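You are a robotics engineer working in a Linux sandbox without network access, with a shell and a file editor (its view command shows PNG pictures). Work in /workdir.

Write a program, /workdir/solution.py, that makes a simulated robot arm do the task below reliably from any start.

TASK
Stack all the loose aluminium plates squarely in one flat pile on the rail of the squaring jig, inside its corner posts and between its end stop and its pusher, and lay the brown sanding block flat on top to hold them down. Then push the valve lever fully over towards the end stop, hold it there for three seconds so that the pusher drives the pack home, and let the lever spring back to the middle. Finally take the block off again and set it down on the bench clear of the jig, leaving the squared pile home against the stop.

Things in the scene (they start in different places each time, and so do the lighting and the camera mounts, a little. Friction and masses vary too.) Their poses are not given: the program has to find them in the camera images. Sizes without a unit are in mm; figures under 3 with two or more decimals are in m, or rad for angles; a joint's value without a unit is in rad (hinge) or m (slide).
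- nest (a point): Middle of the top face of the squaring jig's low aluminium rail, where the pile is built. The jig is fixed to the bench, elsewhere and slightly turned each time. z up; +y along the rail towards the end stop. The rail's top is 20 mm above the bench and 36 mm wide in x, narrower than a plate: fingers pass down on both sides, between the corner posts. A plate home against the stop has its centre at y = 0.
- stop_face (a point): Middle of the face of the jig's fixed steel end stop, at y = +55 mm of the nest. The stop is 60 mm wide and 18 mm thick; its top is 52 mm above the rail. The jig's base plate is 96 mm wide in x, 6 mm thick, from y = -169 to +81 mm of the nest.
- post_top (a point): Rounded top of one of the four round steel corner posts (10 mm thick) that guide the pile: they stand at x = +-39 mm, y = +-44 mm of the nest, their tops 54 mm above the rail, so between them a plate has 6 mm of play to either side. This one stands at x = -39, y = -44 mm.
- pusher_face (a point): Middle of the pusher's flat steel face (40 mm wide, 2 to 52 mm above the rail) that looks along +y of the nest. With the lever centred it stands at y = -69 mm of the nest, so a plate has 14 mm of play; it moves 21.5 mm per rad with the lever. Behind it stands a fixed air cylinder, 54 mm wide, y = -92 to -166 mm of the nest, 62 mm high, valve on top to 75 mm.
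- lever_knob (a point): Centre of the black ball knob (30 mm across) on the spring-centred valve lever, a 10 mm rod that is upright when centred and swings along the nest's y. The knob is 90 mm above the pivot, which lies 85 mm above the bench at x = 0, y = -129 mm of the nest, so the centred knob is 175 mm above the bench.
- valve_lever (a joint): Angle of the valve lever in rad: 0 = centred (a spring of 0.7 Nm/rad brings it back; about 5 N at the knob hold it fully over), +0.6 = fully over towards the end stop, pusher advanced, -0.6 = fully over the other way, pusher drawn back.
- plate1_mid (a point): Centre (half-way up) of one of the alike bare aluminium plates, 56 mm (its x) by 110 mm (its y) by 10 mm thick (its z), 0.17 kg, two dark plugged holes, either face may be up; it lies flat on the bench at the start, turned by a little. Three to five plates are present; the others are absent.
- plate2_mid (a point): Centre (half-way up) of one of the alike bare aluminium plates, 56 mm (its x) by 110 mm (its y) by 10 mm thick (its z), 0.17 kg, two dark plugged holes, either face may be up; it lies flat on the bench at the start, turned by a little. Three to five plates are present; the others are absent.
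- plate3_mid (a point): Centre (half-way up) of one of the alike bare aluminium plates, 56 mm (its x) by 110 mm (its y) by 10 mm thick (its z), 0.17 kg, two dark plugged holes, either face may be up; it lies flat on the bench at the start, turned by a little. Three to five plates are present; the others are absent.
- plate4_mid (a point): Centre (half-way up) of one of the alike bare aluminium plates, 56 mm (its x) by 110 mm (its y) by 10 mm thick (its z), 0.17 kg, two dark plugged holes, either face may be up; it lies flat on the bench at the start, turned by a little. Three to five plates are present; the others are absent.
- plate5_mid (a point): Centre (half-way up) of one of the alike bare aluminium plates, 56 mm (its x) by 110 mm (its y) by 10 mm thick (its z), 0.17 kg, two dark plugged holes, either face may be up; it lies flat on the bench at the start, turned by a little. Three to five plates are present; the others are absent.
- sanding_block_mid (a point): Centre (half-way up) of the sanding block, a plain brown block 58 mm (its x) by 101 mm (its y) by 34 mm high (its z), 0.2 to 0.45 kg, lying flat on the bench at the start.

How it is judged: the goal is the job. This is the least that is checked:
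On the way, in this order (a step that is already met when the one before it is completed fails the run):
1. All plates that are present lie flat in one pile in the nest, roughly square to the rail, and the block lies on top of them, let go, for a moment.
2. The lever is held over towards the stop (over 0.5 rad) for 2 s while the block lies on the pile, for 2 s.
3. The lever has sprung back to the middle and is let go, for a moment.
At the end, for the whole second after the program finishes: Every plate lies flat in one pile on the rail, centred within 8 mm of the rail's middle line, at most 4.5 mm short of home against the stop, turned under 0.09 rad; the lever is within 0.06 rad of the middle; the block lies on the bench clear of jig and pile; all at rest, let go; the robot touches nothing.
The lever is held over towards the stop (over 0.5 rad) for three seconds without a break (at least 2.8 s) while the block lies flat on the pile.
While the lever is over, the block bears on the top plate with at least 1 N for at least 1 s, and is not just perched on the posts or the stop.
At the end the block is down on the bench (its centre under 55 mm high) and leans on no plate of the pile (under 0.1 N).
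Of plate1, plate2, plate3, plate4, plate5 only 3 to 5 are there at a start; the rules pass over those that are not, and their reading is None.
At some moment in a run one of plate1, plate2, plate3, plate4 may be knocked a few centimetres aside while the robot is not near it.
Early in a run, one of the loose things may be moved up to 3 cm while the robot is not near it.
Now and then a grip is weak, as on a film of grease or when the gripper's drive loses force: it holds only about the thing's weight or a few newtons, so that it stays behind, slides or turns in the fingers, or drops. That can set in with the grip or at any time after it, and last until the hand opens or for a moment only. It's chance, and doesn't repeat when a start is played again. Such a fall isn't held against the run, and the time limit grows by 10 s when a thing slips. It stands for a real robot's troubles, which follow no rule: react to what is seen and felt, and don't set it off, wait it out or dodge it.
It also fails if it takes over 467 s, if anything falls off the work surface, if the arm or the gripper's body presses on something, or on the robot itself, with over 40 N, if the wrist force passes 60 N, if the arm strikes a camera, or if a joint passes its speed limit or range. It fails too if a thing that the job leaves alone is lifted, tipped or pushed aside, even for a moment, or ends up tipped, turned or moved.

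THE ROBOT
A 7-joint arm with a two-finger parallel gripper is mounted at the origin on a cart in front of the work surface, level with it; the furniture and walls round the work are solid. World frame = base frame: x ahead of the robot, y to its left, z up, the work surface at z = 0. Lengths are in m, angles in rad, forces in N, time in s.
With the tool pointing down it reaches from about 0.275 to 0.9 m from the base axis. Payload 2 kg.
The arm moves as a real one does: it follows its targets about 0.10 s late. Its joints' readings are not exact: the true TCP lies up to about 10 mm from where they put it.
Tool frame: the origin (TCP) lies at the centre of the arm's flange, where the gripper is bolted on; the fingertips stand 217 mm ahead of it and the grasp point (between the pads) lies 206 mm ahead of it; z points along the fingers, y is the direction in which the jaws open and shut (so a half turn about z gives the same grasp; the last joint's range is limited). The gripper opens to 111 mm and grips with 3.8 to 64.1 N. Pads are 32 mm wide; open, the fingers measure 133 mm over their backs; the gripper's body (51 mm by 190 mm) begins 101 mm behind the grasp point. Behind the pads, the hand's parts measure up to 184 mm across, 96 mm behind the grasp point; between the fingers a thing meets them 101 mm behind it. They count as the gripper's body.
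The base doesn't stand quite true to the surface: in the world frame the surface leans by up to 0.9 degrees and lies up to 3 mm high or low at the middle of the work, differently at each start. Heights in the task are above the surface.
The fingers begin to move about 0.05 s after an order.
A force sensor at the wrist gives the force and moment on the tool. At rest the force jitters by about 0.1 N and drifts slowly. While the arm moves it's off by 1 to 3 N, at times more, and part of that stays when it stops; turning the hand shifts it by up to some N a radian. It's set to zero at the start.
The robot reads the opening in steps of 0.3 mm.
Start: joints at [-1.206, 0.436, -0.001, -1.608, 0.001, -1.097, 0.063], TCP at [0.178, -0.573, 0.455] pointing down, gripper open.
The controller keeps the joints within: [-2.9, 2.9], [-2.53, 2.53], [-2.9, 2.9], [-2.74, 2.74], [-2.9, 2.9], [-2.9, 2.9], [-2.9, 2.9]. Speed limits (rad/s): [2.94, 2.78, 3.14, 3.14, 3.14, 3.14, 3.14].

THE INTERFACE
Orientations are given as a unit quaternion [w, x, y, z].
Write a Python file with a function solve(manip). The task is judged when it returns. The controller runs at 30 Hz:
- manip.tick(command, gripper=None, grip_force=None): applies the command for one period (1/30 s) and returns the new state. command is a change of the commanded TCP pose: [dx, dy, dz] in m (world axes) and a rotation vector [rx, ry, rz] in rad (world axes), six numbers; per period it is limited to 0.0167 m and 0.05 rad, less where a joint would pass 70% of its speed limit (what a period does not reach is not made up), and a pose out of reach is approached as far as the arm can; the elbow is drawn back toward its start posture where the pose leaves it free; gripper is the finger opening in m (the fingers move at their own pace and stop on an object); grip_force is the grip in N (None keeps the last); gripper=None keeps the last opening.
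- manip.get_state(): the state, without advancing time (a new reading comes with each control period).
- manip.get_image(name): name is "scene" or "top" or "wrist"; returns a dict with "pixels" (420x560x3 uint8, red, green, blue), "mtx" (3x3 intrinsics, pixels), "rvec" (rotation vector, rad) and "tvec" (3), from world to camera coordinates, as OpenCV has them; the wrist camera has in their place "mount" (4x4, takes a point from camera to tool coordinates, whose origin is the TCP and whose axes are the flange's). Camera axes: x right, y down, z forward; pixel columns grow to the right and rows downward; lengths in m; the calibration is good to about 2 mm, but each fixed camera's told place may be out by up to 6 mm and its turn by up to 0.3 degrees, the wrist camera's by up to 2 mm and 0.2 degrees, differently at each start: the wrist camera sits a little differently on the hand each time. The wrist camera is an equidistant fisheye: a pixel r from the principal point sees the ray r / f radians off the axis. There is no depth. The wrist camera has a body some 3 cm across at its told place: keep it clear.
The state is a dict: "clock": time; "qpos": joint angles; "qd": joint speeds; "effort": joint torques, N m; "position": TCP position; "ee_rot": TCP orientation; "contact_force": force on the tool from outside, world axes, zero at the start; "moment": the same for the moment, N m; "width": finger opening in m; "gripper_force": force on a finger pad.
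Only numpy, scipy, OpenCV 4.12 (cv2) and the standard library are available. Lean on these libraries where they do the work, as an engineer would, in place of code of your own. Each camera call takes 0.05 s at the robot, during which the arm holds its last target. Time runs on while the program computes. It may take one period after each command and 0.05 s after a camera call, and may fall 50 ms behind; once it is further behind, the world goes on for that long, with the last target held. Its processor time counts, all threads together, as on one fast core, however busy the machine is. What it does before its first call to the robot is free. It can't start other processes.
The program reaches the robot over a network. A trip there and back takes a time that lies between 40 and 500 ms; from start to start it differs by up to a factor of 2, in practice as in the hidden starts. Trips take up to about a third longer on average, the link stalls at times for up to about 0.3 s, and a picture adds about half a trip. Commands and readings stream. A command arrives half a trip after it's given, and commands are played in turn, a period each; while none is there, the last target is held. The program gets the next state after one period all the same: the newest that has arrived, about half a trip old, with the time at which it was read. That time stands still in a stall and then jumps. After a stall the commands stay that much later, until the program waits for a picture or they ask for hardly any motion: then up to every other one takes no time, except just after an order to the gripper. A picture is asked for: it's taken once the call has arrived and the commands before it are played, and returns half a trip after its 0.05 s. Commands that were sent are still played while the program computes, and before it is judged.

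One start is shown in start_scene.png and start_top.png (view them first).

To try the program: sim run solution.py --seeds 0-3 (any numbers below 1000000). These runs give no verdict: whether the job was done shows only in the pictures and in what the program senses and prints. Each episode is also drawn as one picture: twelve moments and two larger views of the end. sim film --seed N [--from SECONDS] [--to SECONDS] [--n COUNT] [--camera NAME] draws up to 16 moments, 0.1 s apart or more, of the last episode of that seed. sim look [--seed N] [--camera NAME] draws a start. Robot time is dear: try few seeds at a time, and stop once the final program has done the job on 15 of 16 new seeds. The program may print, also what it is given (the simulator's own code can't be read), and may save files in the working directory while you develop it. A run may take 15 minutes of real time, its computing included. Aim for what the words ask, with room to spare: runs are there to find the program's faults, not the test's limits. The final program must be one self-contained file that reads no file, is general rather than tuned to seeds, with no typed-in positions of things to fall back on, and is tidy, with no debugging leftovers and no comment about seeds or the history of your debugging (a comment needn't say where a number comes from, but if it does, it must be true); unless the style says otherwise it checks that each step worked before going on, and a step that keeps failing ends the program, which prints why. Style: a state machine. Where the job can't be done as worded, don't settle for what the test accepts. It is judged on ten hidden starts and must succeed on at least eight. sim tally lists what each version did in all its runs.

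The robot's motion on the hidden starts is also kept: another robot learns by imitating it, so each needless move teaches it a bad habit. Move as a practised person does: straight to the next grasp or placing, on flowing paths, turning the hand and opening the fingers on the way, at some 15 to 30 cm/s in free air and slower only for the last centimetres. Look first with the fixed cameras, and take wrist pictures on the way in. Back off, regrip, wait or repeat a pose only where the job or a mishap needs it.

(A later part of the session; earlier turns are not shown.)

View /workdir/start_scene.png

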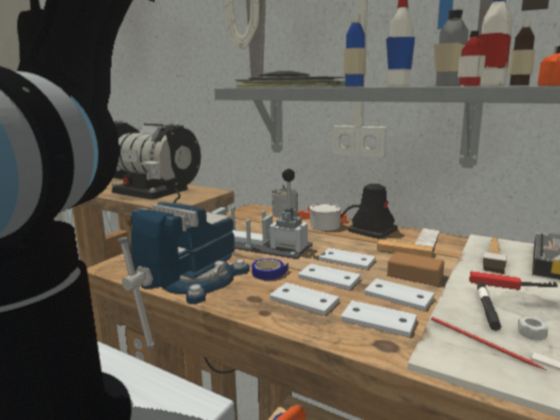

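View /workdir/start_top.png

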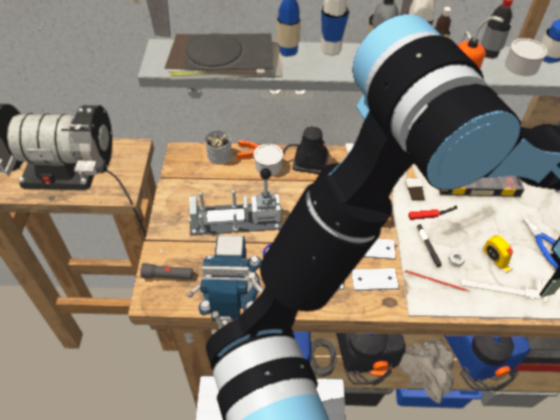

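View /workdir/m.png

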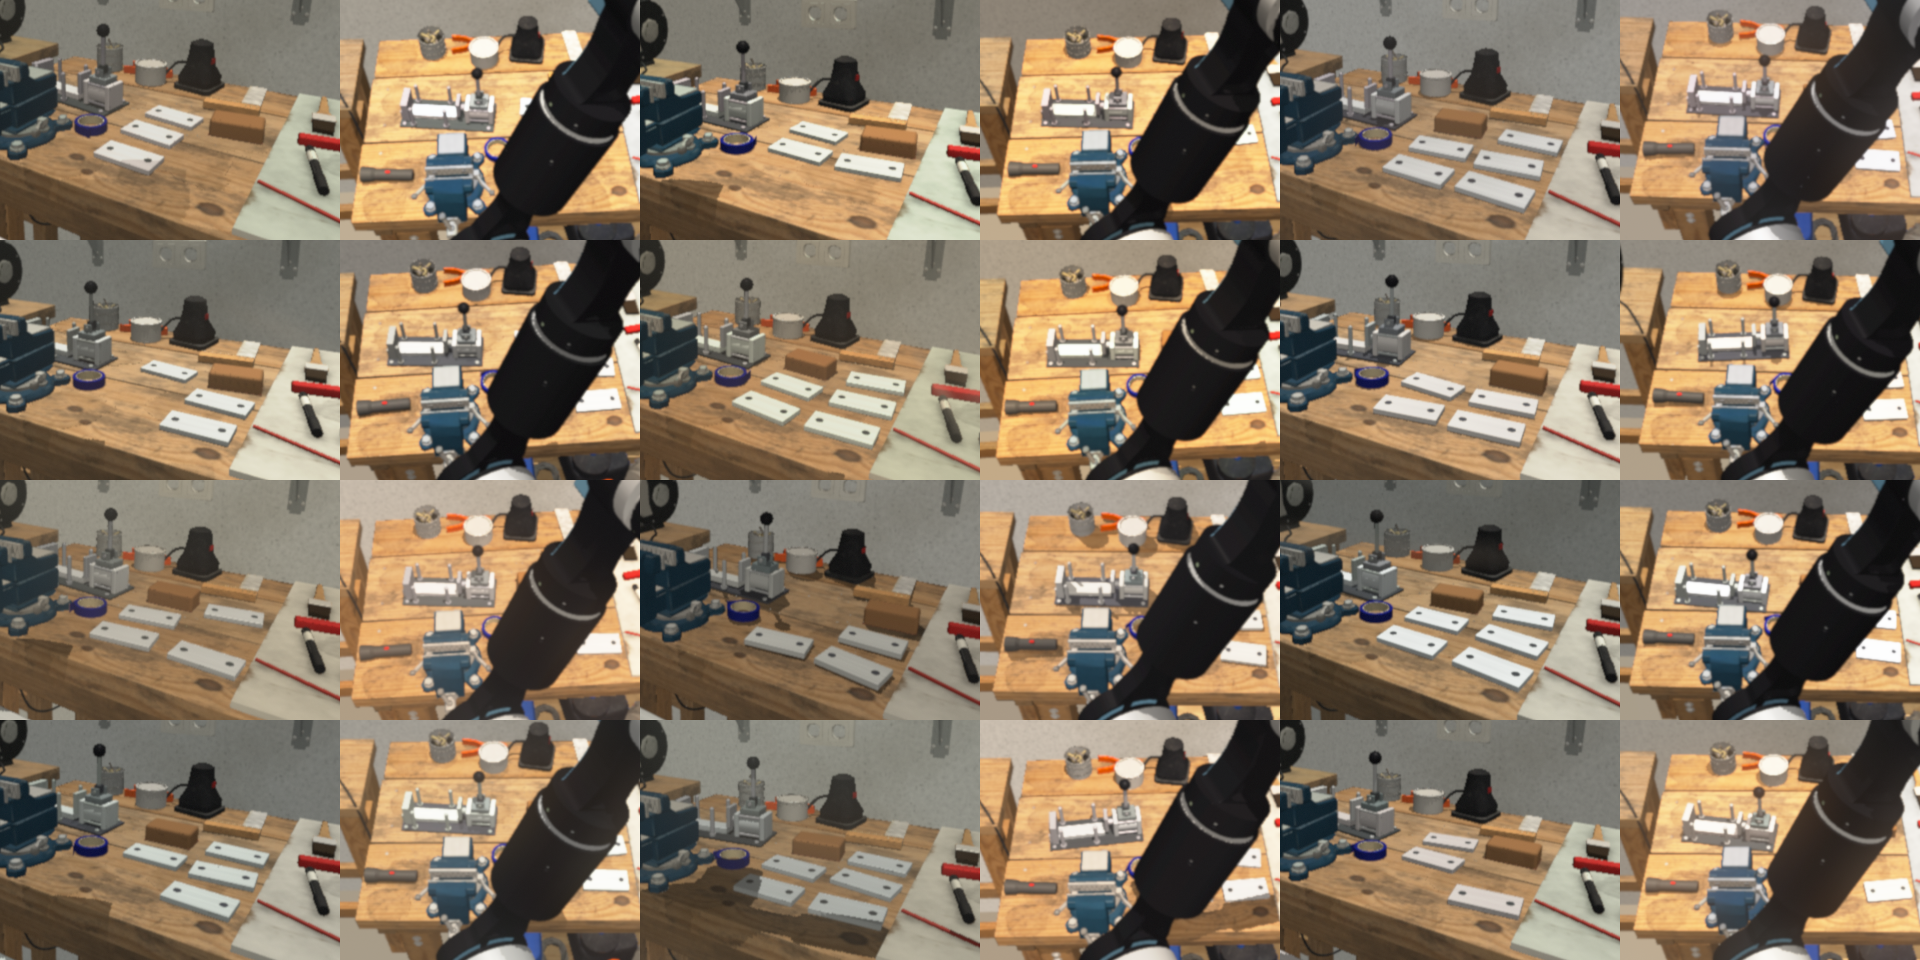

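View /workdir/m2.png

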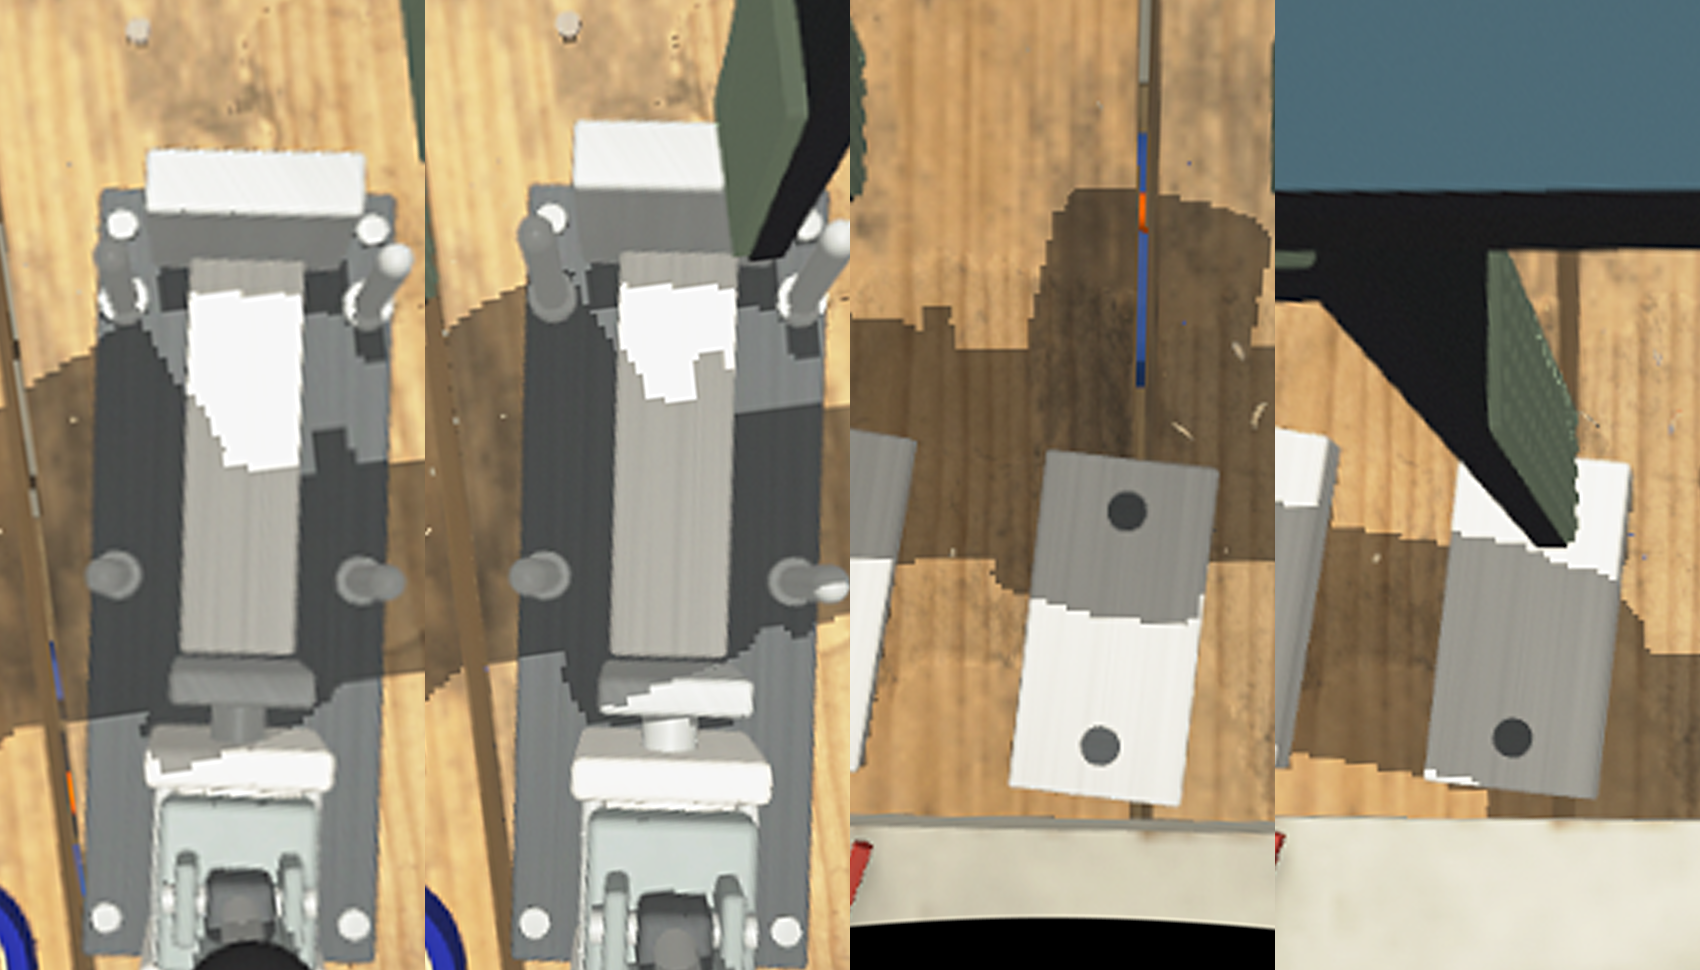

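```bash
cd /workdir; cat > part1.py <<'E'
"""Stack the plates in the squaring jig, weight them with the block, work the valve lever, clear the block.

The fixed cameras give a first layout; every grasp and placing is then measured with the wrist camera by fitting
the known shapes to the picture. Poses are 4x4 matrices in the world frame, lengths in m, angles in rad.
"""
from collections import namedtuple
from itertools import combinations, product

import cv2
import numpy as np
from scipy.ndimage import convolve1d, maximum_filter
from scipy.optimize import least_squares
from scipy.spatial.transform import Rotation

cv2.setNumThreads(1)

# ---------------------------------------------------------------------------------------------------- shapes

PLATE = np.array([0.028, 0.055, 0.005])         # half sizes
BLOCK = np.array([0.029, 0.0505, 0.017])
HOLE_Y, HOLE_RADIUS = 0.0385, 0.0063
FEWEST_PLATES, MOST_PLATES = 3, 5

RAIL_HEIGHT = 0.020                             # the jig, in the frame of the nest
PIVOT = np.array([0.0, -0.129, 0.065])
LEVER_LENGTH, KNOB_RADIUS, LEVER_OVER = 0.090, 0.015, 0.6
KNOB = PIVOT + [0.0, 0.0, LEVER_LENGTH]
SCREWS = [(x, y, -0.012) for x in (-0.040, 0.040) for y in (-0.157, 0.069)]
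SCREW_RADIUS = 0.005

TIP = 0.217                                     # flange to fingertips
PAD_HALF, FINGER_THICK, FULL_OPEN = 0.016, 0.011, 0.111
FINGER_FLARE = 0.27                             # thickness gained per length behind the tip

Box = namedtuple("Box", "pose half")


def pose(xyz=(0.0, 0.0, 0.0), rotvec=(0.0, 0.0, 0.0)):
    matrix = np.eye(4)
    matrix[:3, :3] = cv2.Rodrigues(np.array(rotvec, float))[0]
    matrix[:3, 3] = xyz
    return matrix


def flat_pose(xyz, yaw):
    return pose(xyz, (0.0, 0.0, yaw))


def apply(matrix, points):
    return np.asarray(points) @ matrix[:3, :3].T + matrix[:3, 3]


def local(matrix, points):
    return (np.asarray(points) - matrix[:3, 3]) @ matrix[:3, :3]


def yaw_of(matrix):
    return np.arctan2(-matrix[0, 1], matrix[1, 1])


def tilt_of(matrix):
    return np.arccos(min(1.0, abs(matrix[2, 2])))


def half_turn(angle):
    """The angle's equal within a quarter turn of zero, for shapes that look the same turned by half."""
    return (angle + np.pi / 2) % np.pi - np.pi / 2


def apart(a, b):
    return np.linalg.norm(a[:2, 3] - b[:2, 3])


def span(x, y, z):
    limits = np.array([x, y, z])
    return Box(pose(limits.mean(axis=1)), np.ptp(limits, axis=1) / 2)


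def moved(matrix, boxes):
    return [Box(matrix @ box.pose, box.half) for box in boxes]


BASE = span((-0.048, 0.048), (-0.169, 0.081), (-0.020, -0.014))
RAIL = span((-0.018, 0.018), (-0.066, 0.055), (-0.014, 0.0))
STOP = span((-0.030, 0.030), (0.055, 0.073), (-0.014, 0.052))
JIG_UPRIGHTS = [
    STOP,
    span((-0.020, 0.020), (-0.079, -0.069), (0.002, 0.052)),        # pusher
    span((-0.027, 0.027), (-0.166, -0.092), (-0.014, 0.042)),       # cylinder
    span((-0.022, 0.022), (-0.156, -0.102), (0.042, 0.072)),        # valve
    Box(pose(KNOB), np.full(3, 0.7 * KNOB_RADIUS)),
] + [span((x - 0.005, x + 0.005), (y - 0.005, y + 0.005), (-0.014, 0.054))
     for x in (-0.039, 0.039) for y in (-0.044, 0.044)]             # posts


def hand_boxes(width):
    """The gripper's body and flaring fingers, in the tool frame, as they stand in the wrist camera's way."""
    boxes = [span((-0.030, 0.031), (-0.100, 0.100), (0.030, 0.111))]
    for side, back in product((-1, 1), np.arange(0.0, 0.1, 0.025)):
        thick = FINGER_THICK + FINGER_FLARE * (back + 0.015)
        boxes.append(span((-0.018, 0.018), (side * (width / 2 - 0.002), side * (width / 2 + thick)),
                          (TIP - back - 0.03, TIP - back + 0.002)))
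    return boxes


# ---------------------------------------------------------------------------------------------------- pictures

RED, LIGHT = 0, 1                               # channels: redness, which shadows leave alone, and log brightness
EDGE_STEP = np.array([0.012, 0.10])             # least change per pixel that counts as an edge, by channel
GREY = 0.055                                    # metal is less red than this, wood is redder
REACH = ((0.25, 0.90), (-0.50, 0.50))           # the part of the bench that is searched


class View:
    """A picture and the camera that took it. `tool` and `width` describe the hand for the wrist camera."""

    def __init__(self, image, tool=None, width=None):
        self.focal, self.centre = image["mtx"][0][0], np.asarray(image["mtx"])[:2, 2]
        self.tool = tool
        if tool is None:
            self.eye, self.hand = np.linalg.inv(pose(np.ravel(image["tvec"]), np.ravel(image["rvec"]))), []
        else:
            self.eye, self.hand = tool @ image["mount"], moved(tool, hand_boxes(width))
        self.origin = self.eye[:3, 3]
        red, green, blue = cv2.split(image["pixels"].astype(np.float32) + 2)
        self.plain = cv2.merge([red - green, (red + green + blue) / 3])
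        self.channels = cv2.merge([(red - green) / (red + green), np.log(self.plain[..., LIGHT])])

    def project(self, points):
        seen = local(self.eye, points)
        if self.tool is None:
            scale = 1 / seen[..., 2]
        else:
            off_axis = np.hypot(seen[..., 0], seen[..., 1]) + 1e-12
            scale = np.arctan2(off_axis, seen[..., 2]) / off_axis
        return self.centre + self.focal * seen[..., :2] * scale[..., None]

    @staticmethod
    def read(picture, pixels):
        """Interpolated values at a 2-D array of pixels."""
        return cv2.remap(picture, pixels.astype(np.float32), None, cv2.INTER_LINEAR, borderMode=cv2.BORDER_REPLICATE)

    def at(self, points):
        return self.read(self.channels, self.project(points).reshape(1, -1, 2)).reshape(*points.shape[:-1], 2)

    def shows(self, points, boxes=()):
        """Which points are in the picture and behind neither the hand nor one of the boxes."""
        pixels = self.project(points)
        free = np.all((pixels > 3) & (pixels < np.array(self.plain.shape[1::-1]) - 4), axis=1)
        for box in [*self.hand, *boxes]:
            start = local(box.pose, self.origin)
            ray = local(box.pose, points) - start + 1e-12
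            low, high = (-box.half - start) / ray, (box.half - start) / ray
            enter, leave = np.minimum(low, high).max(axis=1), np.maximum(low, high).min(axis=1)
            free &= (enter > leave) | (enter > 0.99) | (leave < 0)
        return free

    def plan(self, height, step):
        """The picture laid onto a level plane: the grid of points and the channels there."""
        limits = np.array(REACH)
        if self.tool is not None:
            reach = min(0.3, 0.9 * self.origin[2])
            limits = self.origin[:2, None] + [-reach, reach]
        xs, ys = np.meshgrid(np.arange(*limits[0], step), np.arange(*limits[1], step))
        grid = np.dstack([xs, ys, np.full_like(xs, height)])
        return grid, self.read(self.channels, self.project(grid))


# ---------------------------------------------------------------------------------------------------- shape fitting

# An outline is a table of samples in a thing's own frame: point, tangent, outward direction, the channel that
# shows the edge, and the sign of that channel's change going outwards (0: either).
POINT, TANGENT, OUTWARD, CHANNEL, SIGN = slice(0, 3), slice(3, 6), slice(6, 9), 9, 10
Fit = namedtuple("Fit", "pose support edges")


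def samples(points, tangents, outwards, channel, sign):
    table = np.empty((len(points), 11))
    table[:, POINT], table[:, TANGENT], table[:, OUTWARD] = points, tangents, outwards
    table[:, CHANNEL], table[:, SIGN] = channel, sign
    return table


def circle(centre, radius, sign, normal=(0.0, 0.0, 1.0), count=20):
    first = np.cross(normal, (0.0, 1.0, 0.0))
    first, second = (v / np.linalg.norm(v) for v in (first, np.cross(normal, first)))
    angles = np.linspace(0, 2 * np.pi, count, endpoint=False)[:, None]
    out = np.cos(angles) * first + np.sin(angles) * second
    return samples(centre + radius * out, np.cross(normal, out), out, LIGHT, sign)


def box_edges(box, channel, sign, eye=None, spacing=0.005):
    """The silhouette of an unturned box seen from `eye`; without an eye, the rim of its top face."""
    centre, axes, tables = box.pose[:3, 3], np.eye(3), []
    for (i, j), si, sj in product(combinations(range(3), 2), (-1, 1), (-1, 1)):
        if eye is None:
            wanted = j == 2 and sj > 0
            outward = si * axes[i]
        else:
            wanted = (si * (eye - centre)[i] > box.half[i]) != (sj * (eye - centre)[j] > box.half[j])
            outward = si * axes[i] + sj * axes[j]
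        k = 3 - i - j
        reach = box.half[k] - 0.004
        if wanted and reach > 0:
            steps = np.linspace(-reach, reach, int(2 * reach / spacing) + 2)[:, None]
            middle = centre + si * box.half[i] * axes[i] + sj * box.half[j] * axes[j]
            tables.append(samples(middle + steps * axes[k], axes[k], outward, channel, sign))
    return np.vstack(tables)


HOLES = np.array([(0.0, y, PLATE[2]) for y in (-HOLE_Y, HOLE_Y)])
HOLE_RIMS = np.vstack([circle(hole, HOLE_RADIUS, 1) for hole in HOLES])
PLATE_RIM = box_edges(Box(pose(), PLATE), LIGHT, 0, spacing=0.008)


def plate_outline(eye):
    return np.vstack([HOLE_RIMS, PLATE_RIM, box_edges(Box(pose(), PLATE), RED, 1, eye)])


def block_outline(eye):
    return box_edges(Box(pose(), BLOCK), RED, -1, eye, spacing=0.003)


def jig_outline(eye):
    sight = (eye - KNOB) / np.linalg.norm(eye - KNOB)
    return np.vstack([box_edges(BASE, RED, 1, eye), box_edges(RAIL, LIGHT, -1), box_edges(STOP, RED, 1, eye),
                      circle(KNOB, KNOB_RADIUS, 1, sight), *(circle(s, SCREW_RADIUS, -1, count=12) for s in SCREWS)])


def find_edges(view, placed, outline, reach):
    """Searches across the outline. Returns the edge pixels, the normals searched along and where an edge was met."""
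    points = outline[:, POINT]
    pixels = view.project(apply(placed, points))
    along, out = (view.project(apply(placed, points + 1e-3 * outline[:, part])) - pixels for part in (TANGENT, OUTWARD))
    normals = along[:, ::-1] * [1, -1] / np.linalg.norm(along, axis=1, keepdims=True)
    normals *= np.sign(np.sum(normals * out, axis=1, keepdims=True))
    offsets = np.arange(-reach - 2, reach + 2.25, 0.5)
    lines = pixels[:, None] + offsets[:, None] * normals[:, None]
    rows, channel, sign = np.arange(len(points)), outline[:, CHANNEL].astype(int), outline[:, SIGN, None]

    def slopes(picture):
        values = view.read(picture, lines)[rows, :, channel]
        slope = values[:, 2:] - values[:, :-2]
        return np.where(sign == 0, np.abs(slope), sign * slope)

    strength, middles = slopes(view.channels), offsets[1:-1]
    best = np.argmax((strength * (1 - 0.3 * np.abs(middles) / reach))[:, 3:-3], axis=1) + 3
    # The plain channels mix evenly across an edge, so their slope is centred on it.
    window = best[:, None] + np.arange(-3, 4)
    weights = np.maximum(slopes(view.plain)[rows[:, None], window], 0) + 1e-3
    shift = np.sum(weights * middles[window], axis=1) / weights.sum(axis=1)
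    return pixels + shift[:, None] * normals, normals, strength[rows, best] > EDGE_STEP[channel]


def fit(view, outline_of, guess, spread, reaches, boxes=(), own=()):
    """Moves a shape from `guess` until its outline lies on the picture's edges.

    `spread` is the doubt in the guess (three shifts and three turns, in the shape's frame) and `reaches` the search
    distance of each round in pixels. `boxes` may hide the shape, as may its `own` parts.
    """
    change, placed = np.zeros(6), guess
    for reach in reaches:
        outline = outline_of(local(placed, view.origin))
        outline = outline[view.shows(apply(placed, outline[:, POINT]), [*boxes, *moved(placed, own)])]
        if len(outline) < 12:
            return Fit(guess, 0.0, 0)
        edges, normals, met = find_edges(view, placed, outline, reach)
        points, edges, normals = outline[met, POINT], edges[met], normals[met]

        def misses(x):
            return np.sum((view.project(apply(guess @ pose(x[:3], x[3:]), points)) - edges) * normals, axis=1)

        change = least_squares(lambda x: np.r_[misses(x), 0.5 * x / spread], change, x_scale=spread, loss="cauchy",
                               f_scale=max(0.5, reach / 5), max_nfev=8, ftol=1e-3).x
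        placed = guess @ pose(change[:3], change[3:])
    close = np.sum(np.abs(misses(change)) < 1.0)
    return Fit(placed, close / len(outline), close)


def doubt(x, y, z, tilt, yaw):
    return np.array([x, y, z, tilt, tilt, yaw])


# ---------------------------------------------------------------------------------------------------- finding things

def dark_spots(view, height, radius, depth):
    """Points of a level plane where the picture has a round spot darker by `depth` than all of a ring about it."""
    step = radius / 4
    grid, plan = view.plan(height, step)
    light = cv2.GaussianBlur(plan[..., LIGHT], None, 1.0)
    ring = cv2.circle(np.zeros((17, 17), np.uint8), (8, 8), 8, 1)
    sunk = cv2.morphologyEx(light, cv2.MORPH_BLACKHAT, np.ones((15, 15), np.uint8))
    score = cv2.GaussianBlur(sunk, None, 2.5)
    spots = (score == maximum_filter(score, 9)) & (score > depth) & (cv2.erode(light, ring) > light + 0.3 * depth)
    points = grid[spots]
    return points[view.shows(points)] if len(points) else points


def holes_show(view, placed):
    """The share of the two holes' rims that the picture confirms."""
    edges, _, met = find_edges(view, placed, HOLE_RIMS, 3)
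    return np.mean(met & (np.linalg.norm(edges - view.project(apply(placed, HOLE_RIMS[:, POINT])), axis=1) < 1.3))


def find_plates(view):
    """Poses of the plates whose two holes are in sight."""
    top = 2 * PLATE[2]
    spots = dark_spots(view, top, HOLE_RADIUS, 0.2)
    face = np.array(list(product(np.linspace(-0.021, 0.021, 4), np.linspace(-0.048, 0.048, 9), [PLATE[2]])))
    near = view.tool is not None
    guesses = []
    for i, j in combinations(range(len(spots)), 2):
        line = spots[j] - spots[i]
        scale = 2 * HOLE_Y / np.linalg.norm(line)
        if not (0.6 < scale < 1.2 if near else 0.88 < scale < 1.12):
            continue
        middle = view.origin + ((spots[i] + spots[j]) / 2 - view.origin) * (scale if near else 1.0)
        guess = flat_pose(middle - [0.0, 0.0, PLATE[2]], half_turn(np.arctan2(-line[0], line[1])))
        grey = np.mean(np.abs(view.at(apply(guess, face))[:, RED]) < GREY)
        if grey > 0.85:
            guesses.append((grey - abs(scale - 1), {i, j}, guess))
    plates, used = [], set()
    for _, pair, guess in sorted(guesses, key=lambda entry: -entry[0]):
        if pair & used:
            continue
        found = fit(view, plate_outline, guess, doubt(0.01, 0.01, 0.01 if near else 0.001, 0.01, 0.1), (4, 2))
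        if near and found.support < 0.75:
            leaning = fit(view, plate_outline, guess, doubt(0.01, 0.01, 0.02, 0.3, 0.1), (8, 4, 2))
            if tilt_of(leaning.pose) > 0.06 and leaning.support > found.support + 0.08:
                found = leaning
        if found.support > 0.35 and holes_show(view, found.pose) > (0.7 if near else 0.4):
            plates.append(found.pose)
            used |= pair
    return plates


def find_block(view, boxes=()):
    """Pose of the block, the one large patch that is a little redder than the bench, or None."""
    step = 0.003
    grid, plan = view.plan(BLOCK[2], step)
    red = cv2.blur(plan[..., RED], (3, 3))
    wood = np.median(red[(red > GREY) & (red < 0.25)])
    brown = cv2.morphologyEx(((red > 1.27 * wood) & (red < 2.2 * wood)).astype(np.uint8), cv2.MORPH_OPEN,
                             np.ones((9, 9), np.uint8))
    near, best = view.tool is not None, Fit(None, 0.55, 0)
    for contour in cv2.findContours(brown, cv2.RETR_EXTERNAL, cv2.CHAIN_APPROX_SIMPLE)[0]:
        if not 0.5 < cv2.contourArea(contour) * step ** 2 / (4 * BLOCK[0] * BLOCK[1]) < 4.0:
            continue
        middle, (across, along), angle = cv2.minAreaRect(contour)
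        centre = grid[0, 0] + step * np.r_[middle, 0.0]
        if not view.shows(centre[None])[0]:
            continue
        yaws = [half_turn(np.radians(angle + 90 * (across > along)))] if near else np.arange(-1.2, 1.7, 0.4)
        for yaw in yaws:
            found = fit(view, block_outline, flat_pose(centre, yaw),
                        doubt(0.02, 0.02, 0.03 if near else 0.001, 0.01, 0.3), (16, 6, 2) if near else (6, 3, 2), boxes)
            if found.support > best.support:
                best = found
    return best.pose


def refit_jig(view, guess, spread, reaches, boxes=()):
    return fit(view, jig_outline, guess, spread, reaches, boxes, JIG_UPRIGHTS)


def find_jig(view):
    """Pose of the nest from the top camera, by its black knob and its bright rail on a dark base, or None."""
    lengths = np.linspace(-0.025, 0.025, 6)
    rail = np.array(list(product((-0.008, 0.008), lengths, [0.0])))
    base = np.array(list(product((-0.040, 0.046), lengths, [-0.014])))
    guesses = []
    for knob, yaw in product(dark_spots(view, RAIL_HEIGHT + KNOB[2], KNOB_RADIUS, 0.3), np.arange(-0.6, 0.61, 0.05)):
        guess = flat_pose(knob, yaw) @ pose(-KNOB)
        bright, dark = view.at(apply(guess, rail)), view.at(apply(guess, base))
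        contrast = bright[:, LIGHT].mean() - dark[:, LIGHT].mean()
        guesses.append((min(contrast, 1.0) - 10 * np.abs(np.r_[bright, dark][:, RED]).mean(), guess))
    guesses.sort(key=lambda entry: -entry[0])
    fits = [refit_jig(view, guess, doubt(0.01, 0.01, 0.001, 0.003, 0.1), (4, 2, 2)) for _, guess in guesses[:3]]
    return max([Fit(None, 0.4, 0), *fits], key=lambda found: found.support).pose
E
cat > viz.py <<'E'
import numpy as np,cv2
from scipy.spatial.transform import Rotation as Ro
def toolof(s):
    q=s['ee_rot']; T=np.eye(4);T[:3,:3]=Ro.from_quat([*q[1:],q[0]]).as_matrix();T[:3,3]=s['position'];return T
def fmt(T):
    if T is None: return None
    e=Ro.from_matrix(T[:3,:3]).as_euler('xyz'); return '(%.1f %.1f %.1f | %.3f %.3f %.3f)'%(*(T[:3,3]*1e3),*e)
def draw(S,o,v,T,ol,col,k=2,own=()):
    if T is None: return
    P=S.apply(T,ol(S.local(T,v.origin))[:,:3]); ok=v.shows(P,S.moved(T,own))
    for u,g in zip(v.project(P),ok): cv2.circle(o,tuple(((u+.5)*k-.5).round().astype(int)),1,col if g else (0,0,0),-1)
E
cat > t1.py <<'E'
import pickle,glob,time,part1 as S
from viz import *
pics,log=pickle.load(open(sorted(glob.glob('d/p1_*'))[-1],'rb'))
for f in sorted(glob.glob('d/p0_*')):
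    d=pickle.load(open(f,'rb')); pics+=[('scene',d['scene'],None),('top',d['top'],None)]
out=[];jig=None
for i,(n,im,s) in enumerate(pics):
    v=S.View(im,toolof(s),s['width']) if n=='wrist' else S.View(im)
    o=cv2.resize(im['pixels'][...,::-1],None,fx=2,fy=2)
    t=time.time();pl=S.find_plates(v);t1=time.time();b=S.find_block(v);t2=time.time()
    print(i,n,'%.3f %.3f'%(t1-t,t2-t1),'block',fmt(b))
    for p in pl: print('    ',fmt(p),S.fit(v,S.plate_outline,p,S.doubt(.01,.01,.01,.01,.1),(2,))[1:],S.holes_show(v,p)); draw(S,o,v,p,S.plate_outline,(0,255,0))
    draw(S,o,v,b,S.block_outline,(255,0,0))
    if n=='top':
        t=time.time();j=S.find_jig(v);print('   jig',fmt(j),time.time()-t); jig=j if jig is None else jig; draw(S,o,v,j,S.jig_outline,(0,0,255),own=S.JIG_UPRIGHTS)
    if n=='wrist' and i>=8:
        t=time.time();j=S.refit_jig(v,jig,S.doubt(.015,.015,.01,.015,.05),(20,10,4,2));print('   jig',fmt(j.pose),j[1:],time.time()-t); draw(S,o,v,j.pose,S.jig_outline,(0,0,255),own=S.JIG_UPRIGHTS)
    out.append(o)
cv2.imwrite('m.png',np.vstack([np.hstack([out[a],out[b]]) for a,b in((0,1),(6,11))]))
E
OMP_NUM_THREADS=1 python3 t1.py
```

View /workdir/m.png

```text
0 scene 0.052 0.090 block None
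     (411.3 -252.4 4.9 | 0.018 0.005 -0.156) (np.float64(1.0), np.int64(154)) 1.0
     (613.5 -121.5 5.1 | 0.017 -0.001 0.049) (np.float64(0.987012987012987), np.int64(152)) 1.0
     (512.6 -263.6 4.9 | 0.016 0.004 -0.104) (np.float64(1.0), np.int64(154)) 1.0
1 top 0.034 0.147 block (533.8 384.1 17.3 | 0.002 -0.017 -1.130)
     (613.7 54.2 5.0 | -0.002 0.002 0.863) (np.float64(0.35064935064935066), np.int64(54)) 0.625
   jig (601.0 160.0 19.6 | 0.002 0.025 -0.151) 0.0516054630279541
2 wrist 0.047 0.015 block (612.0 -266.3 3.9 | 0.106 -0.006 0.174)
     (413.6 -253.4 5.9 | 0.004 -0.000 -0.170) (np.float64(1.0), np.int64(154)) 1.0
     (515.4 -264.9 8.2 | 0.006 -0.003 -0.113) (np.float64(0.9933333333333333), np.int64(149)) 1.0
3 wrist 0.035 0.016 block (611.3 -266.6 15.9 | 0.042 -0.049 0.161)
     (516.4 -266.3 11.7 | 0.014 -0.005 -0.114) (np.float64(1.0), np.int64(150)) 1.0
     (414.6 -254.7 8.5 | 0.001 -0.026 -0.168) (np.float64(0.9675324675324676), np.int64(149)) 1.0
4 wrist 0.030 0.014 block (613.5 -267.2 16.2 | -0.011 0.035 0.129)
     (413.9 -254.9 8.7 | 0.021 0.016 -0.167) (np.float64(1.0), np.int64(132)) 1.0
     (616.4 -126.0 11.8 | -0.006 -0.008 0.031) (np.float64(1.0), np.int64(118)) 1.0
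     (515.8 -266.6 10.2 | 0.011 -0.001 -0.111) (np.float64(1.0), np.int64(129)) 1.0
5 wrist 0.005 0.001 block None
6 wrist 0.018 0.013 block (606.6 -263.8 12.1 | -0.130 -0.007 0.131)
     (411.4 -254.2 6.3 | 0.008 -0.038 -0.172) (np.float64(0.9246575342465754), np.int64(135)) 1.0
7 wrist 0.060 0.013 block (603.9 -263.1 0.4 | -0.174 -0.000 0.129)
     (408.6 -253.4 2.1 | 0.003 -0.022 -0.169) (np.float64(0.9090909090909091), np.int64(140)) 1.0
     (510.4 -265.1 2.9 | -0.000 -0.000 -0.112) (np.float64(0.9931506849315068), np.int64(145)) 1.0
8 wrist 0.032 0.002 block None
   jig (600.7 162.2 26.6 | 0.024 -0.013 -0.155) (np.float64(0.8243727598566308), np.int64(230)) 0.018915414810180664
9 scene 0.033 0.084 block None
     (411.2 -252.4 5.0 | 0.018 0.006 -0.157) (np.float64(1.0), np.int64(154)) 1.0
     (613.5 -121.5 5.1 | 0.016 -0.001 0.047) (np.float64(0.987012987012987), np.int64(152)) 1.0
     (512.5 -263.7 5.0 | 0.016 0.003 -0.103) (np.float64(1.0), np.int64(154)) 1.0
10 top 0.042 0.149 block (662.1 -279.6 -54.7 | 0.004 0.001 0.183)
     (405.4 -249.8 16.8 | -0.001 -0.001 -0.168) (np.float64(0.9415584415584416), np.int64(145)) 1.0
     (513.7 -263.2 5.3 | -0.003 -0.022 -0.115) (np.float64(0.9805194805194806), np.int64(151)) 1.0
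     (613.5 -122.5 5.4 | -0.001 -0.001 0.032) (np.float64(0.9675324675324676), np.int64(149)) 1.0
   jig None 0.061229705810546875
11 wrist 0.051 0.002 block None
   jig (602.2 162.0 29.0 | 0.015 -0.017 -0.155) (np.float64(0.863849765258216), np.int64(184)) 0.020257234573364258
12 wrist 0.010 0.002 block None
   jig (599.9 161.1 27.0 | 0.018 -0.013 -0.155) (np.float64(0.8587570621468926), np.int64(152)) 0.02047109603881836
13 wrist 0.031 0.002 block None
   jig (599.0 160.9 23.7 | 0.022 -0.009 -0.155) (np.float64(0.8152610441767069), np.int64(203)) 0.019326210021972656
14 wrist 0.037 0.003 block None
     (616.0 -119.4 7.4 | -0.000 0.002 0.042) (np.float64(1.0), np.int64(154)) 1.0
   jig (600.8 163.2 25.5 | 0.010 -0.015 -0.149) (np.float64(0.8611111111111112), np.int64(93)) 0.018425941467285156
15 scene 0.041 0.088 block (639.7 -254.9 0.9 | 0.039 0.058 -0.013)
     (621.1 -113.1 -1.6 | 0.002 0.003 0.152) (np.float64(0.974025974025974), np.int64(150)) 1.0
     (412.5 -121.9 1.8 | 0.001 0.006 -0.076) (np.float64(0.9935064935064936), np.int64(153)) 1.0
     (410.3 -255.2 1.4 | 0.002 0.007 -0.030) (np.float64(1.0), np.int64(154)) 1.0
     (511.2 -251.0 0.9 | -0.000 0.010 -0.017) (np.float64(1.0), np.int64(154)) 1.0
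16 top 0.026 0.153 block (568.2 412.4 -40.6 | -0.000 0.002 -1.110)
     (565.8 250.8 5.0 | 0.048 0.002 -1.454) (np.float64(0.461038961038961), np.int64(71)) 0.95
   jig (594.2 202.4 3.3 | 0.017 0.030 0.150) 0.05072808265686035
17 scene 0.028 0.075 block None
     (411.3 -252.4 4.9 | 0.018 0.005 -0.156) (np.float64(1.0), np.int64(154)) 1.0
     (613.5 -121.5 5.1 | 0.017 -0.001 0.049) (np.float64(0.987012987012987), np.int64(152)) 1.0
     (512.6 -263.6 4.9 | 0.016 0.004 -0.104) (np.float64(1.0), np.int64(154)) 1.0
18 top 0.031 0.116 block (533.8 384.1 17.3 | 0.002 -0.017 -1.130)
     (613.7 54.2 5.0 | -0.002 0.002 0.863) (np.float64(0.35064935064935066), np.int64(54)) 0.625
   jig (601.0 160.0 19.6 | 0.002 0.025 -0.151) 0.0369420051574707
```

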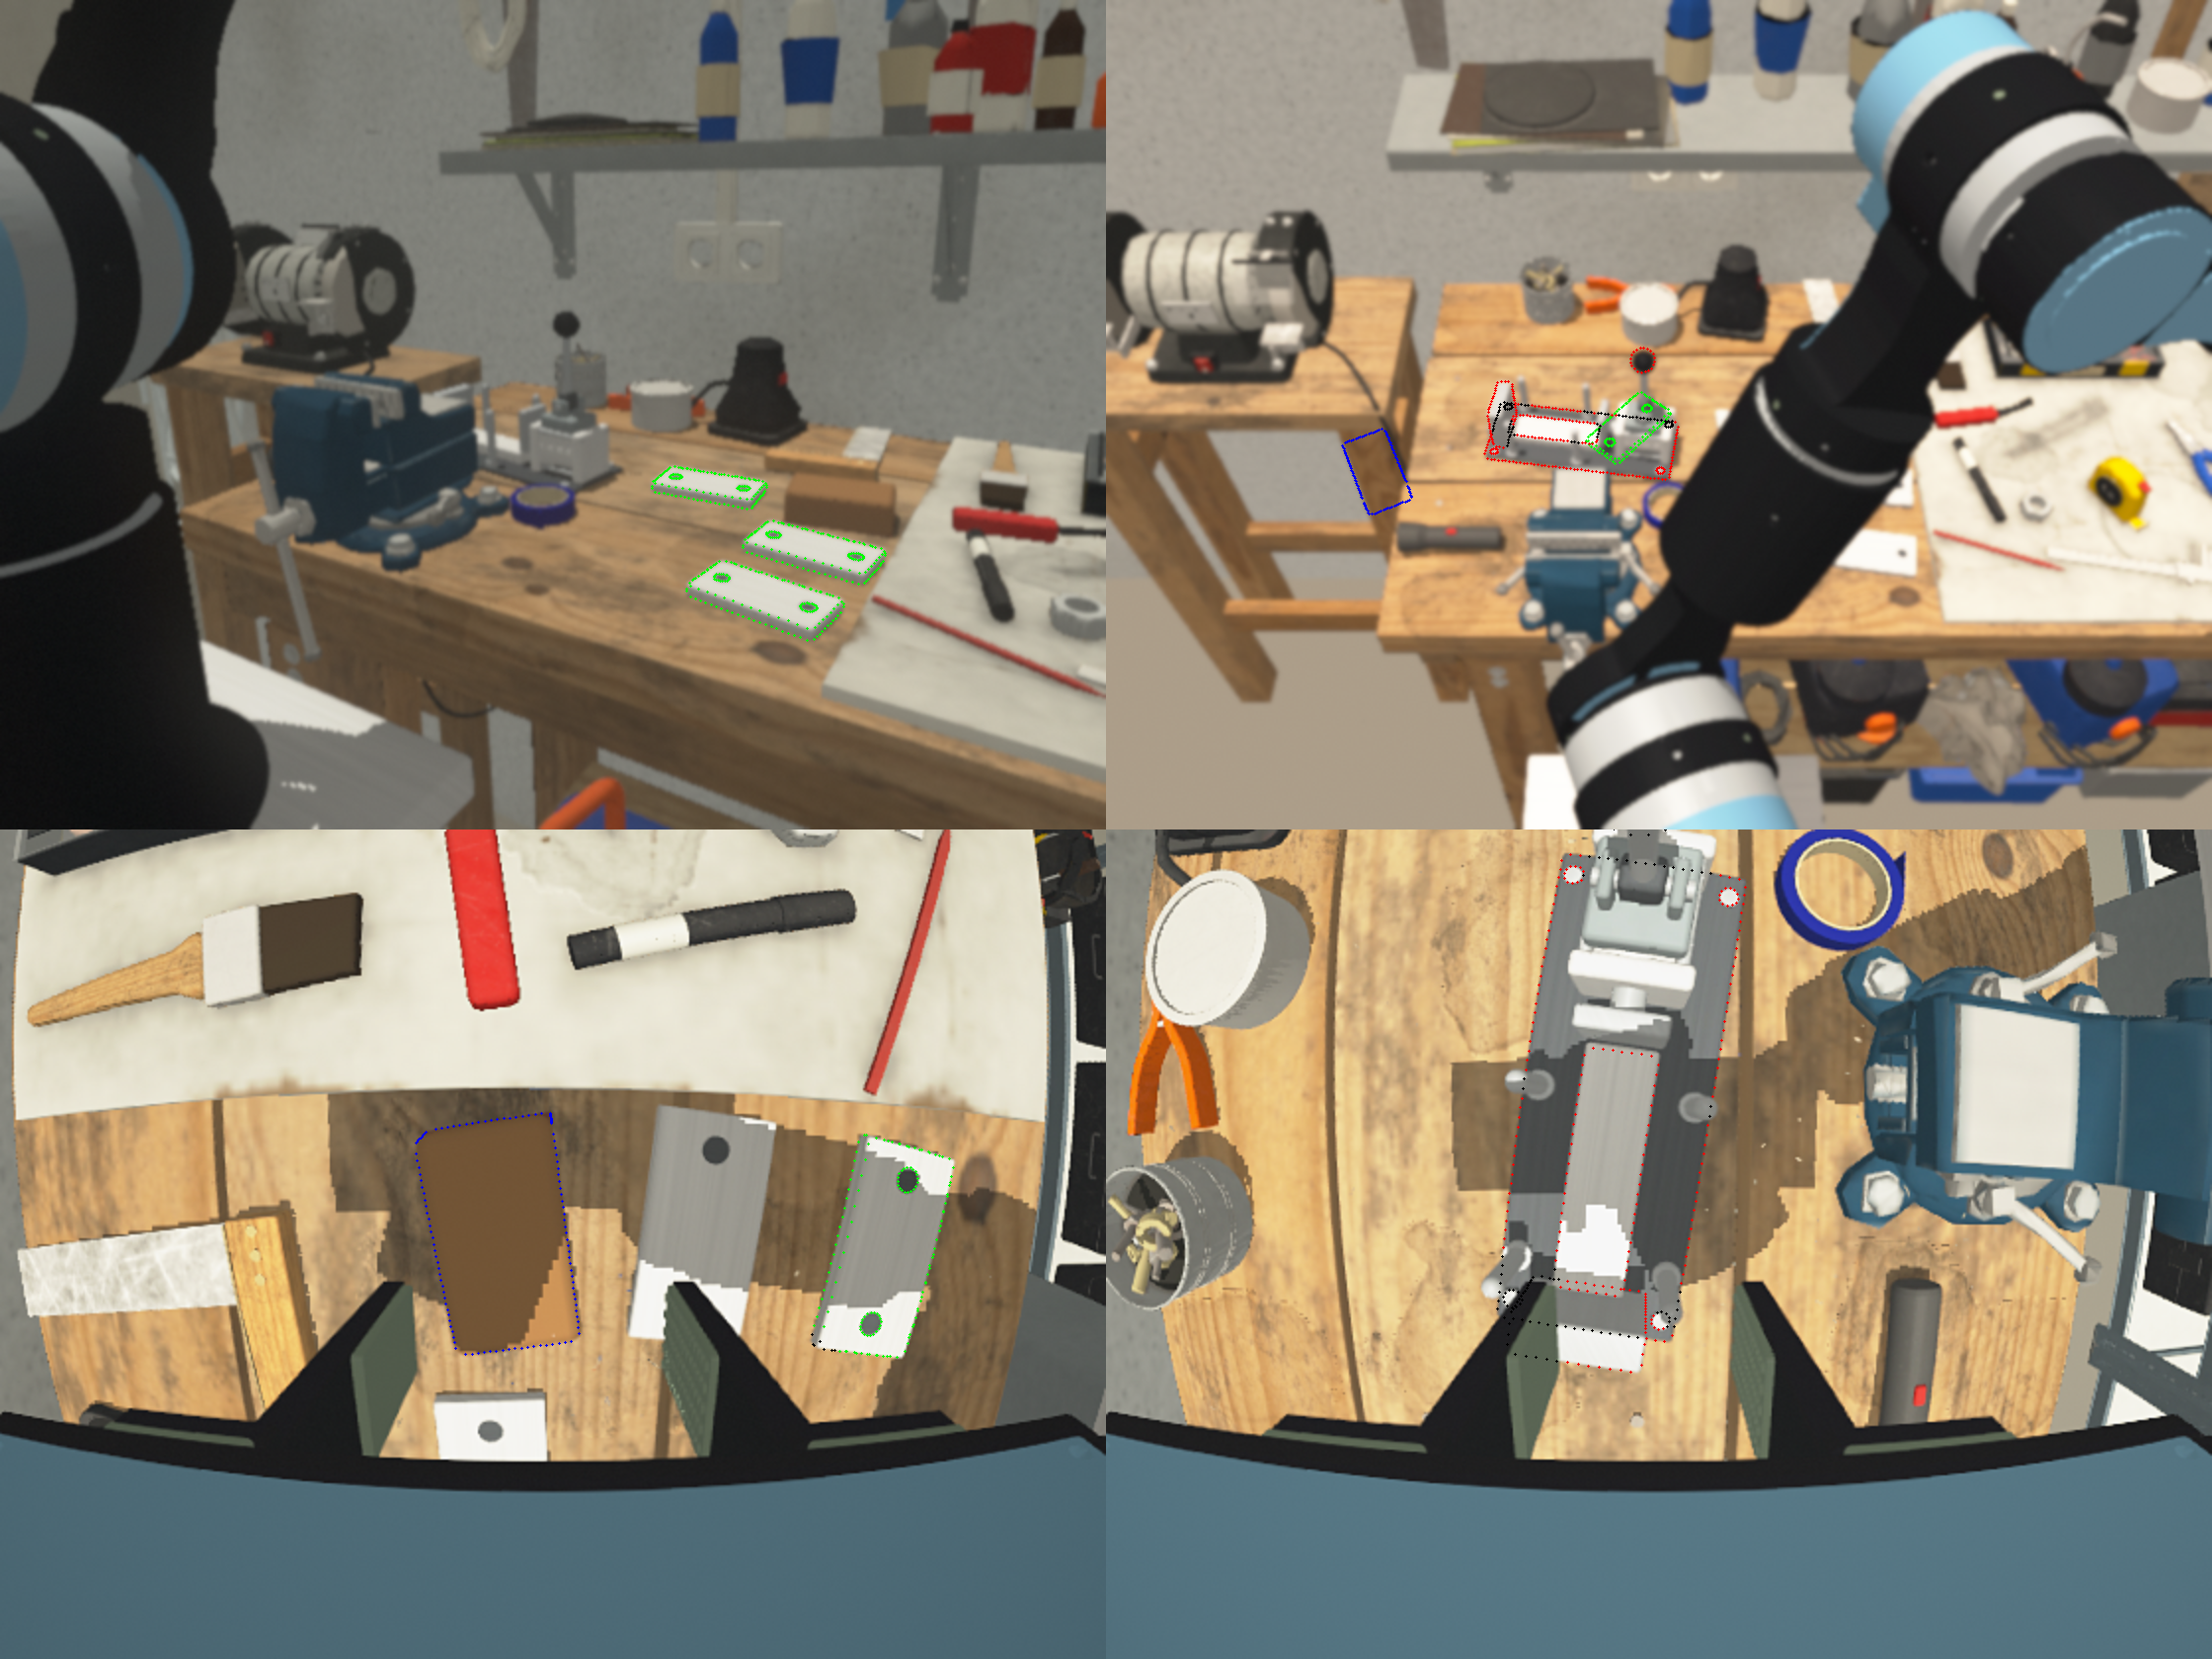

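```bash
cd /workdir; cat > t2.py <<'E'
import pickle,glob,numpy as np
pics,log=pickle.load(open(sorted(glob.glob('d/p1_*'))[-1],'rb'))
for i in (3,7,11,12,13):
    s=pics[i][2];t=s['clock'];print('pic',i,t,(s['position']*1e3).round(2),s['qd'].round(3))
    for p,l in log:
        if -0.9<l['clock']-t<0.3: print('   ',l['clock'],(l['position']*1e3).round(2),round(l['width']*1e3,1))
E
python3 t2.py
```

```text
pic 3 5.7667 [ 499.99 -150.12  357.29] [-0.001  0.001 -0.001 -0.001  0.001  0.001 -0.001]
    4.875 [ 500.01 -150.34  456.25] 106.5
    4.9083 [ 500.1  -150.19  456.  ] 99.4
    4.9583 [ 500.53 -150.18  454.34] 87.8
    4.9917 [ 500.79 -150.27  451.57] 83.8
    5.025 [ 500.89 -150.35  447.07] 81.8
    5.025 [ 500.89 -150.35  447.07] 81.8
    5.05 [ 500.89 -150.36  442.55] 81.2
    5.0833 [ 500.82 -150.34  435.1 ] 80.7
    5.1167 [ 500.76 -150.28  426.21] 80.4
    5.8 [ 499.99 -150.11  357.27] 80.1
    5.8333 [ 500.   -150.11  357.27] 80.1
    5.85 [ 500.   -150.12  357.27] 80.1
    5.8667 [ 500.   -150.1   357.27] 80.1
    5.9 [ 500.   -150.12  357.28] 80.1
    5.9333 [ 500.01 -150.11  357.28] 80.1
    6.0 [ 500.01 -150.12  357.27] 80.1
    6.0333 [ 500.02 -150.11  357.27] 80.1
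    6.0667 [ 500.03 -150.12  357.25] 80.1
pic 7 11.7917 [ 590.27 -255.17  454.74] [-0.002  0.001  0.     0.     0.    -0.001  0.001]
    10.9083 [ 589.61 -255.08  327.09] 80.1
    10.9417 [ 589.46 -254.99  328.58] 80.1
    10.975 [ 589.45 -254.96  330.83] 80.1
    11.0083 [ 589.52 -254.93  333.86] 80.1
    11.0417 [ 589.55 -254.84  338.38] 80.1
    11.075 [ 589.55 -254.69  344.85] 80.1
    11.1083 [ 589.6  -254.5   353.42] 80.1
    11.1417 [ 589.77 -254.32  363.96] 80.1
    11.15 [ 589.83 -254.28  366.87] 80.1
    11.7917 [ 590.27 -255.17  454.74] 80.1
    11.8167 [ 590.26 -255.18  454.74] 80.1
    11.85 [ 590.24 -255.22  454.74] 80.1
    11.8833 [ 590.23 -255.24  454.73] 80.1
    11.9583 [ 590.21 -255.27  454.72] 80.1
    11.9917 [ 590.19 -255.28  454.76] 80.1
    12.025 [ 590.17 -255.28  454.84] 80.1
    12.0583 [ 590.14 -255.28  454.96] 80.1
    12.0667 [ 590.13 -255.29  455.01] 80.1
    12.0917 [ 590.11 -255.27  455.11] 80.1
pic 11 17.3583 [579.97 189.77 367.37] [-0.    -0.     0.    -0.     0.001  0.001 -0.   ]
    16.4583 [580.   189.8  456.25] 75.3
    16.4917 [580.   189.99 456.06] 68.2
    16.525 [580.19 190.16 455.34] 62.2
    16.5917 [580.62 190.28 450.35] 57.4
    16.625 [580.68 190.23 445.48] 56.8
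    16.6417 [580.67 190.19 442.45] 56.5
    16.6667 [580.61 190.15 437.24] 56.2
    17.3917 [579.97 189.78 367.37] 55.9
    17.425 [579.98 189.77 367.37] 55.9
    17.4583 [579.99 189.78 367.38] 55.9
    17.475 [579.99 189.78 367.36] 55.9
    17.5083 [579.99 189.77 367.37] 55.9
    17.5417 [579.99 189.77 367.37] 55.9
    17.5583 [579.99 189.78 367.37] 55.9
    17.575 [579.99 189.78 367.36] 55.9
    17.6083 [579.99 189.79 367.37] 55.9
    17.6417 [580.   189.79 367.35] 55.9
pic 12 18.6917 [579.82 189.68 316.02] [-0.    -0.004  0.    -0.001  0.001  0.    -0.   ]
    17.8167 [580.08 189.8  366.74] 55.9
    17.8417 [580.14 189.79 366.52] 55.9
    17.875 [580.34 189.79 366.05] 55.9
    17.9083 [580.6  189.8  365.09] 55.9
    17.95 [580.8  189.77 362.75] 55.9
    17.9833 [580.85 189.76 359.84] 55.9
    18.0167 [580.78 189.75 355.97] 55.9
    18.05 [580.64 189.75 351.26] 55.9
    18.0833 [580.47 189.74 345.93] 55.9
    18.725 [579.81 189.69 316.1 ] 55.9
    18.7667 [579.82 189.69 316.17] 55.9
    18.8 [579.81 189.7  316.2 ] 55.9
    18.8333 [579.82 189.7  316.21] 55.9
    18.9 [579.81 189.69 316.22] 55.9
    18.9333 [579.82 189.68 316.22] 55.9
    18.9667 [579.82 189.7  316.21] 55.9
pic 13 20.15 [580.26 189.91 454.78] [ 0.    -0.     0.     0.    -0.001 -0.002  0.   ]
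    19.2667 [579.99 189.69 318.65] 29.3
    19.3 [579.82 189.58 321.54] 19.9
    19.3333 [579.67 189.49 326.25] 10.8
    19.3667 [579.6  189.47 332.95] 5.4
    19.3917 [579.62 189.48 339.31] 3.1
    19.425 [579.72 189.51 349.51] 1.4
    19.4583 [579.9  189.57 360.9 ] 0.9
    19.4917 [580.06 189.61 373.14] 0.6
    19.525 [580.11 189.6  386.05] 0.6
    20.1833 [580.25 189.9  454.78] 0.6
    20.2417 [580.23 189.89 454.77] 0.6
    20.275 [580.23 189.89 454.78] 0.6
    20.3 [580.22 189.9  454.8 ] 0.6
    20.3333 [580.21 189.89 454.88] 0.6
    20.3667 [580.18 189.88 455.01] 0.6
    20.3917 [580.16 189.86 455.12] 0.6
    20.425 [580.11 189.85 455.3 ] 0.6
```

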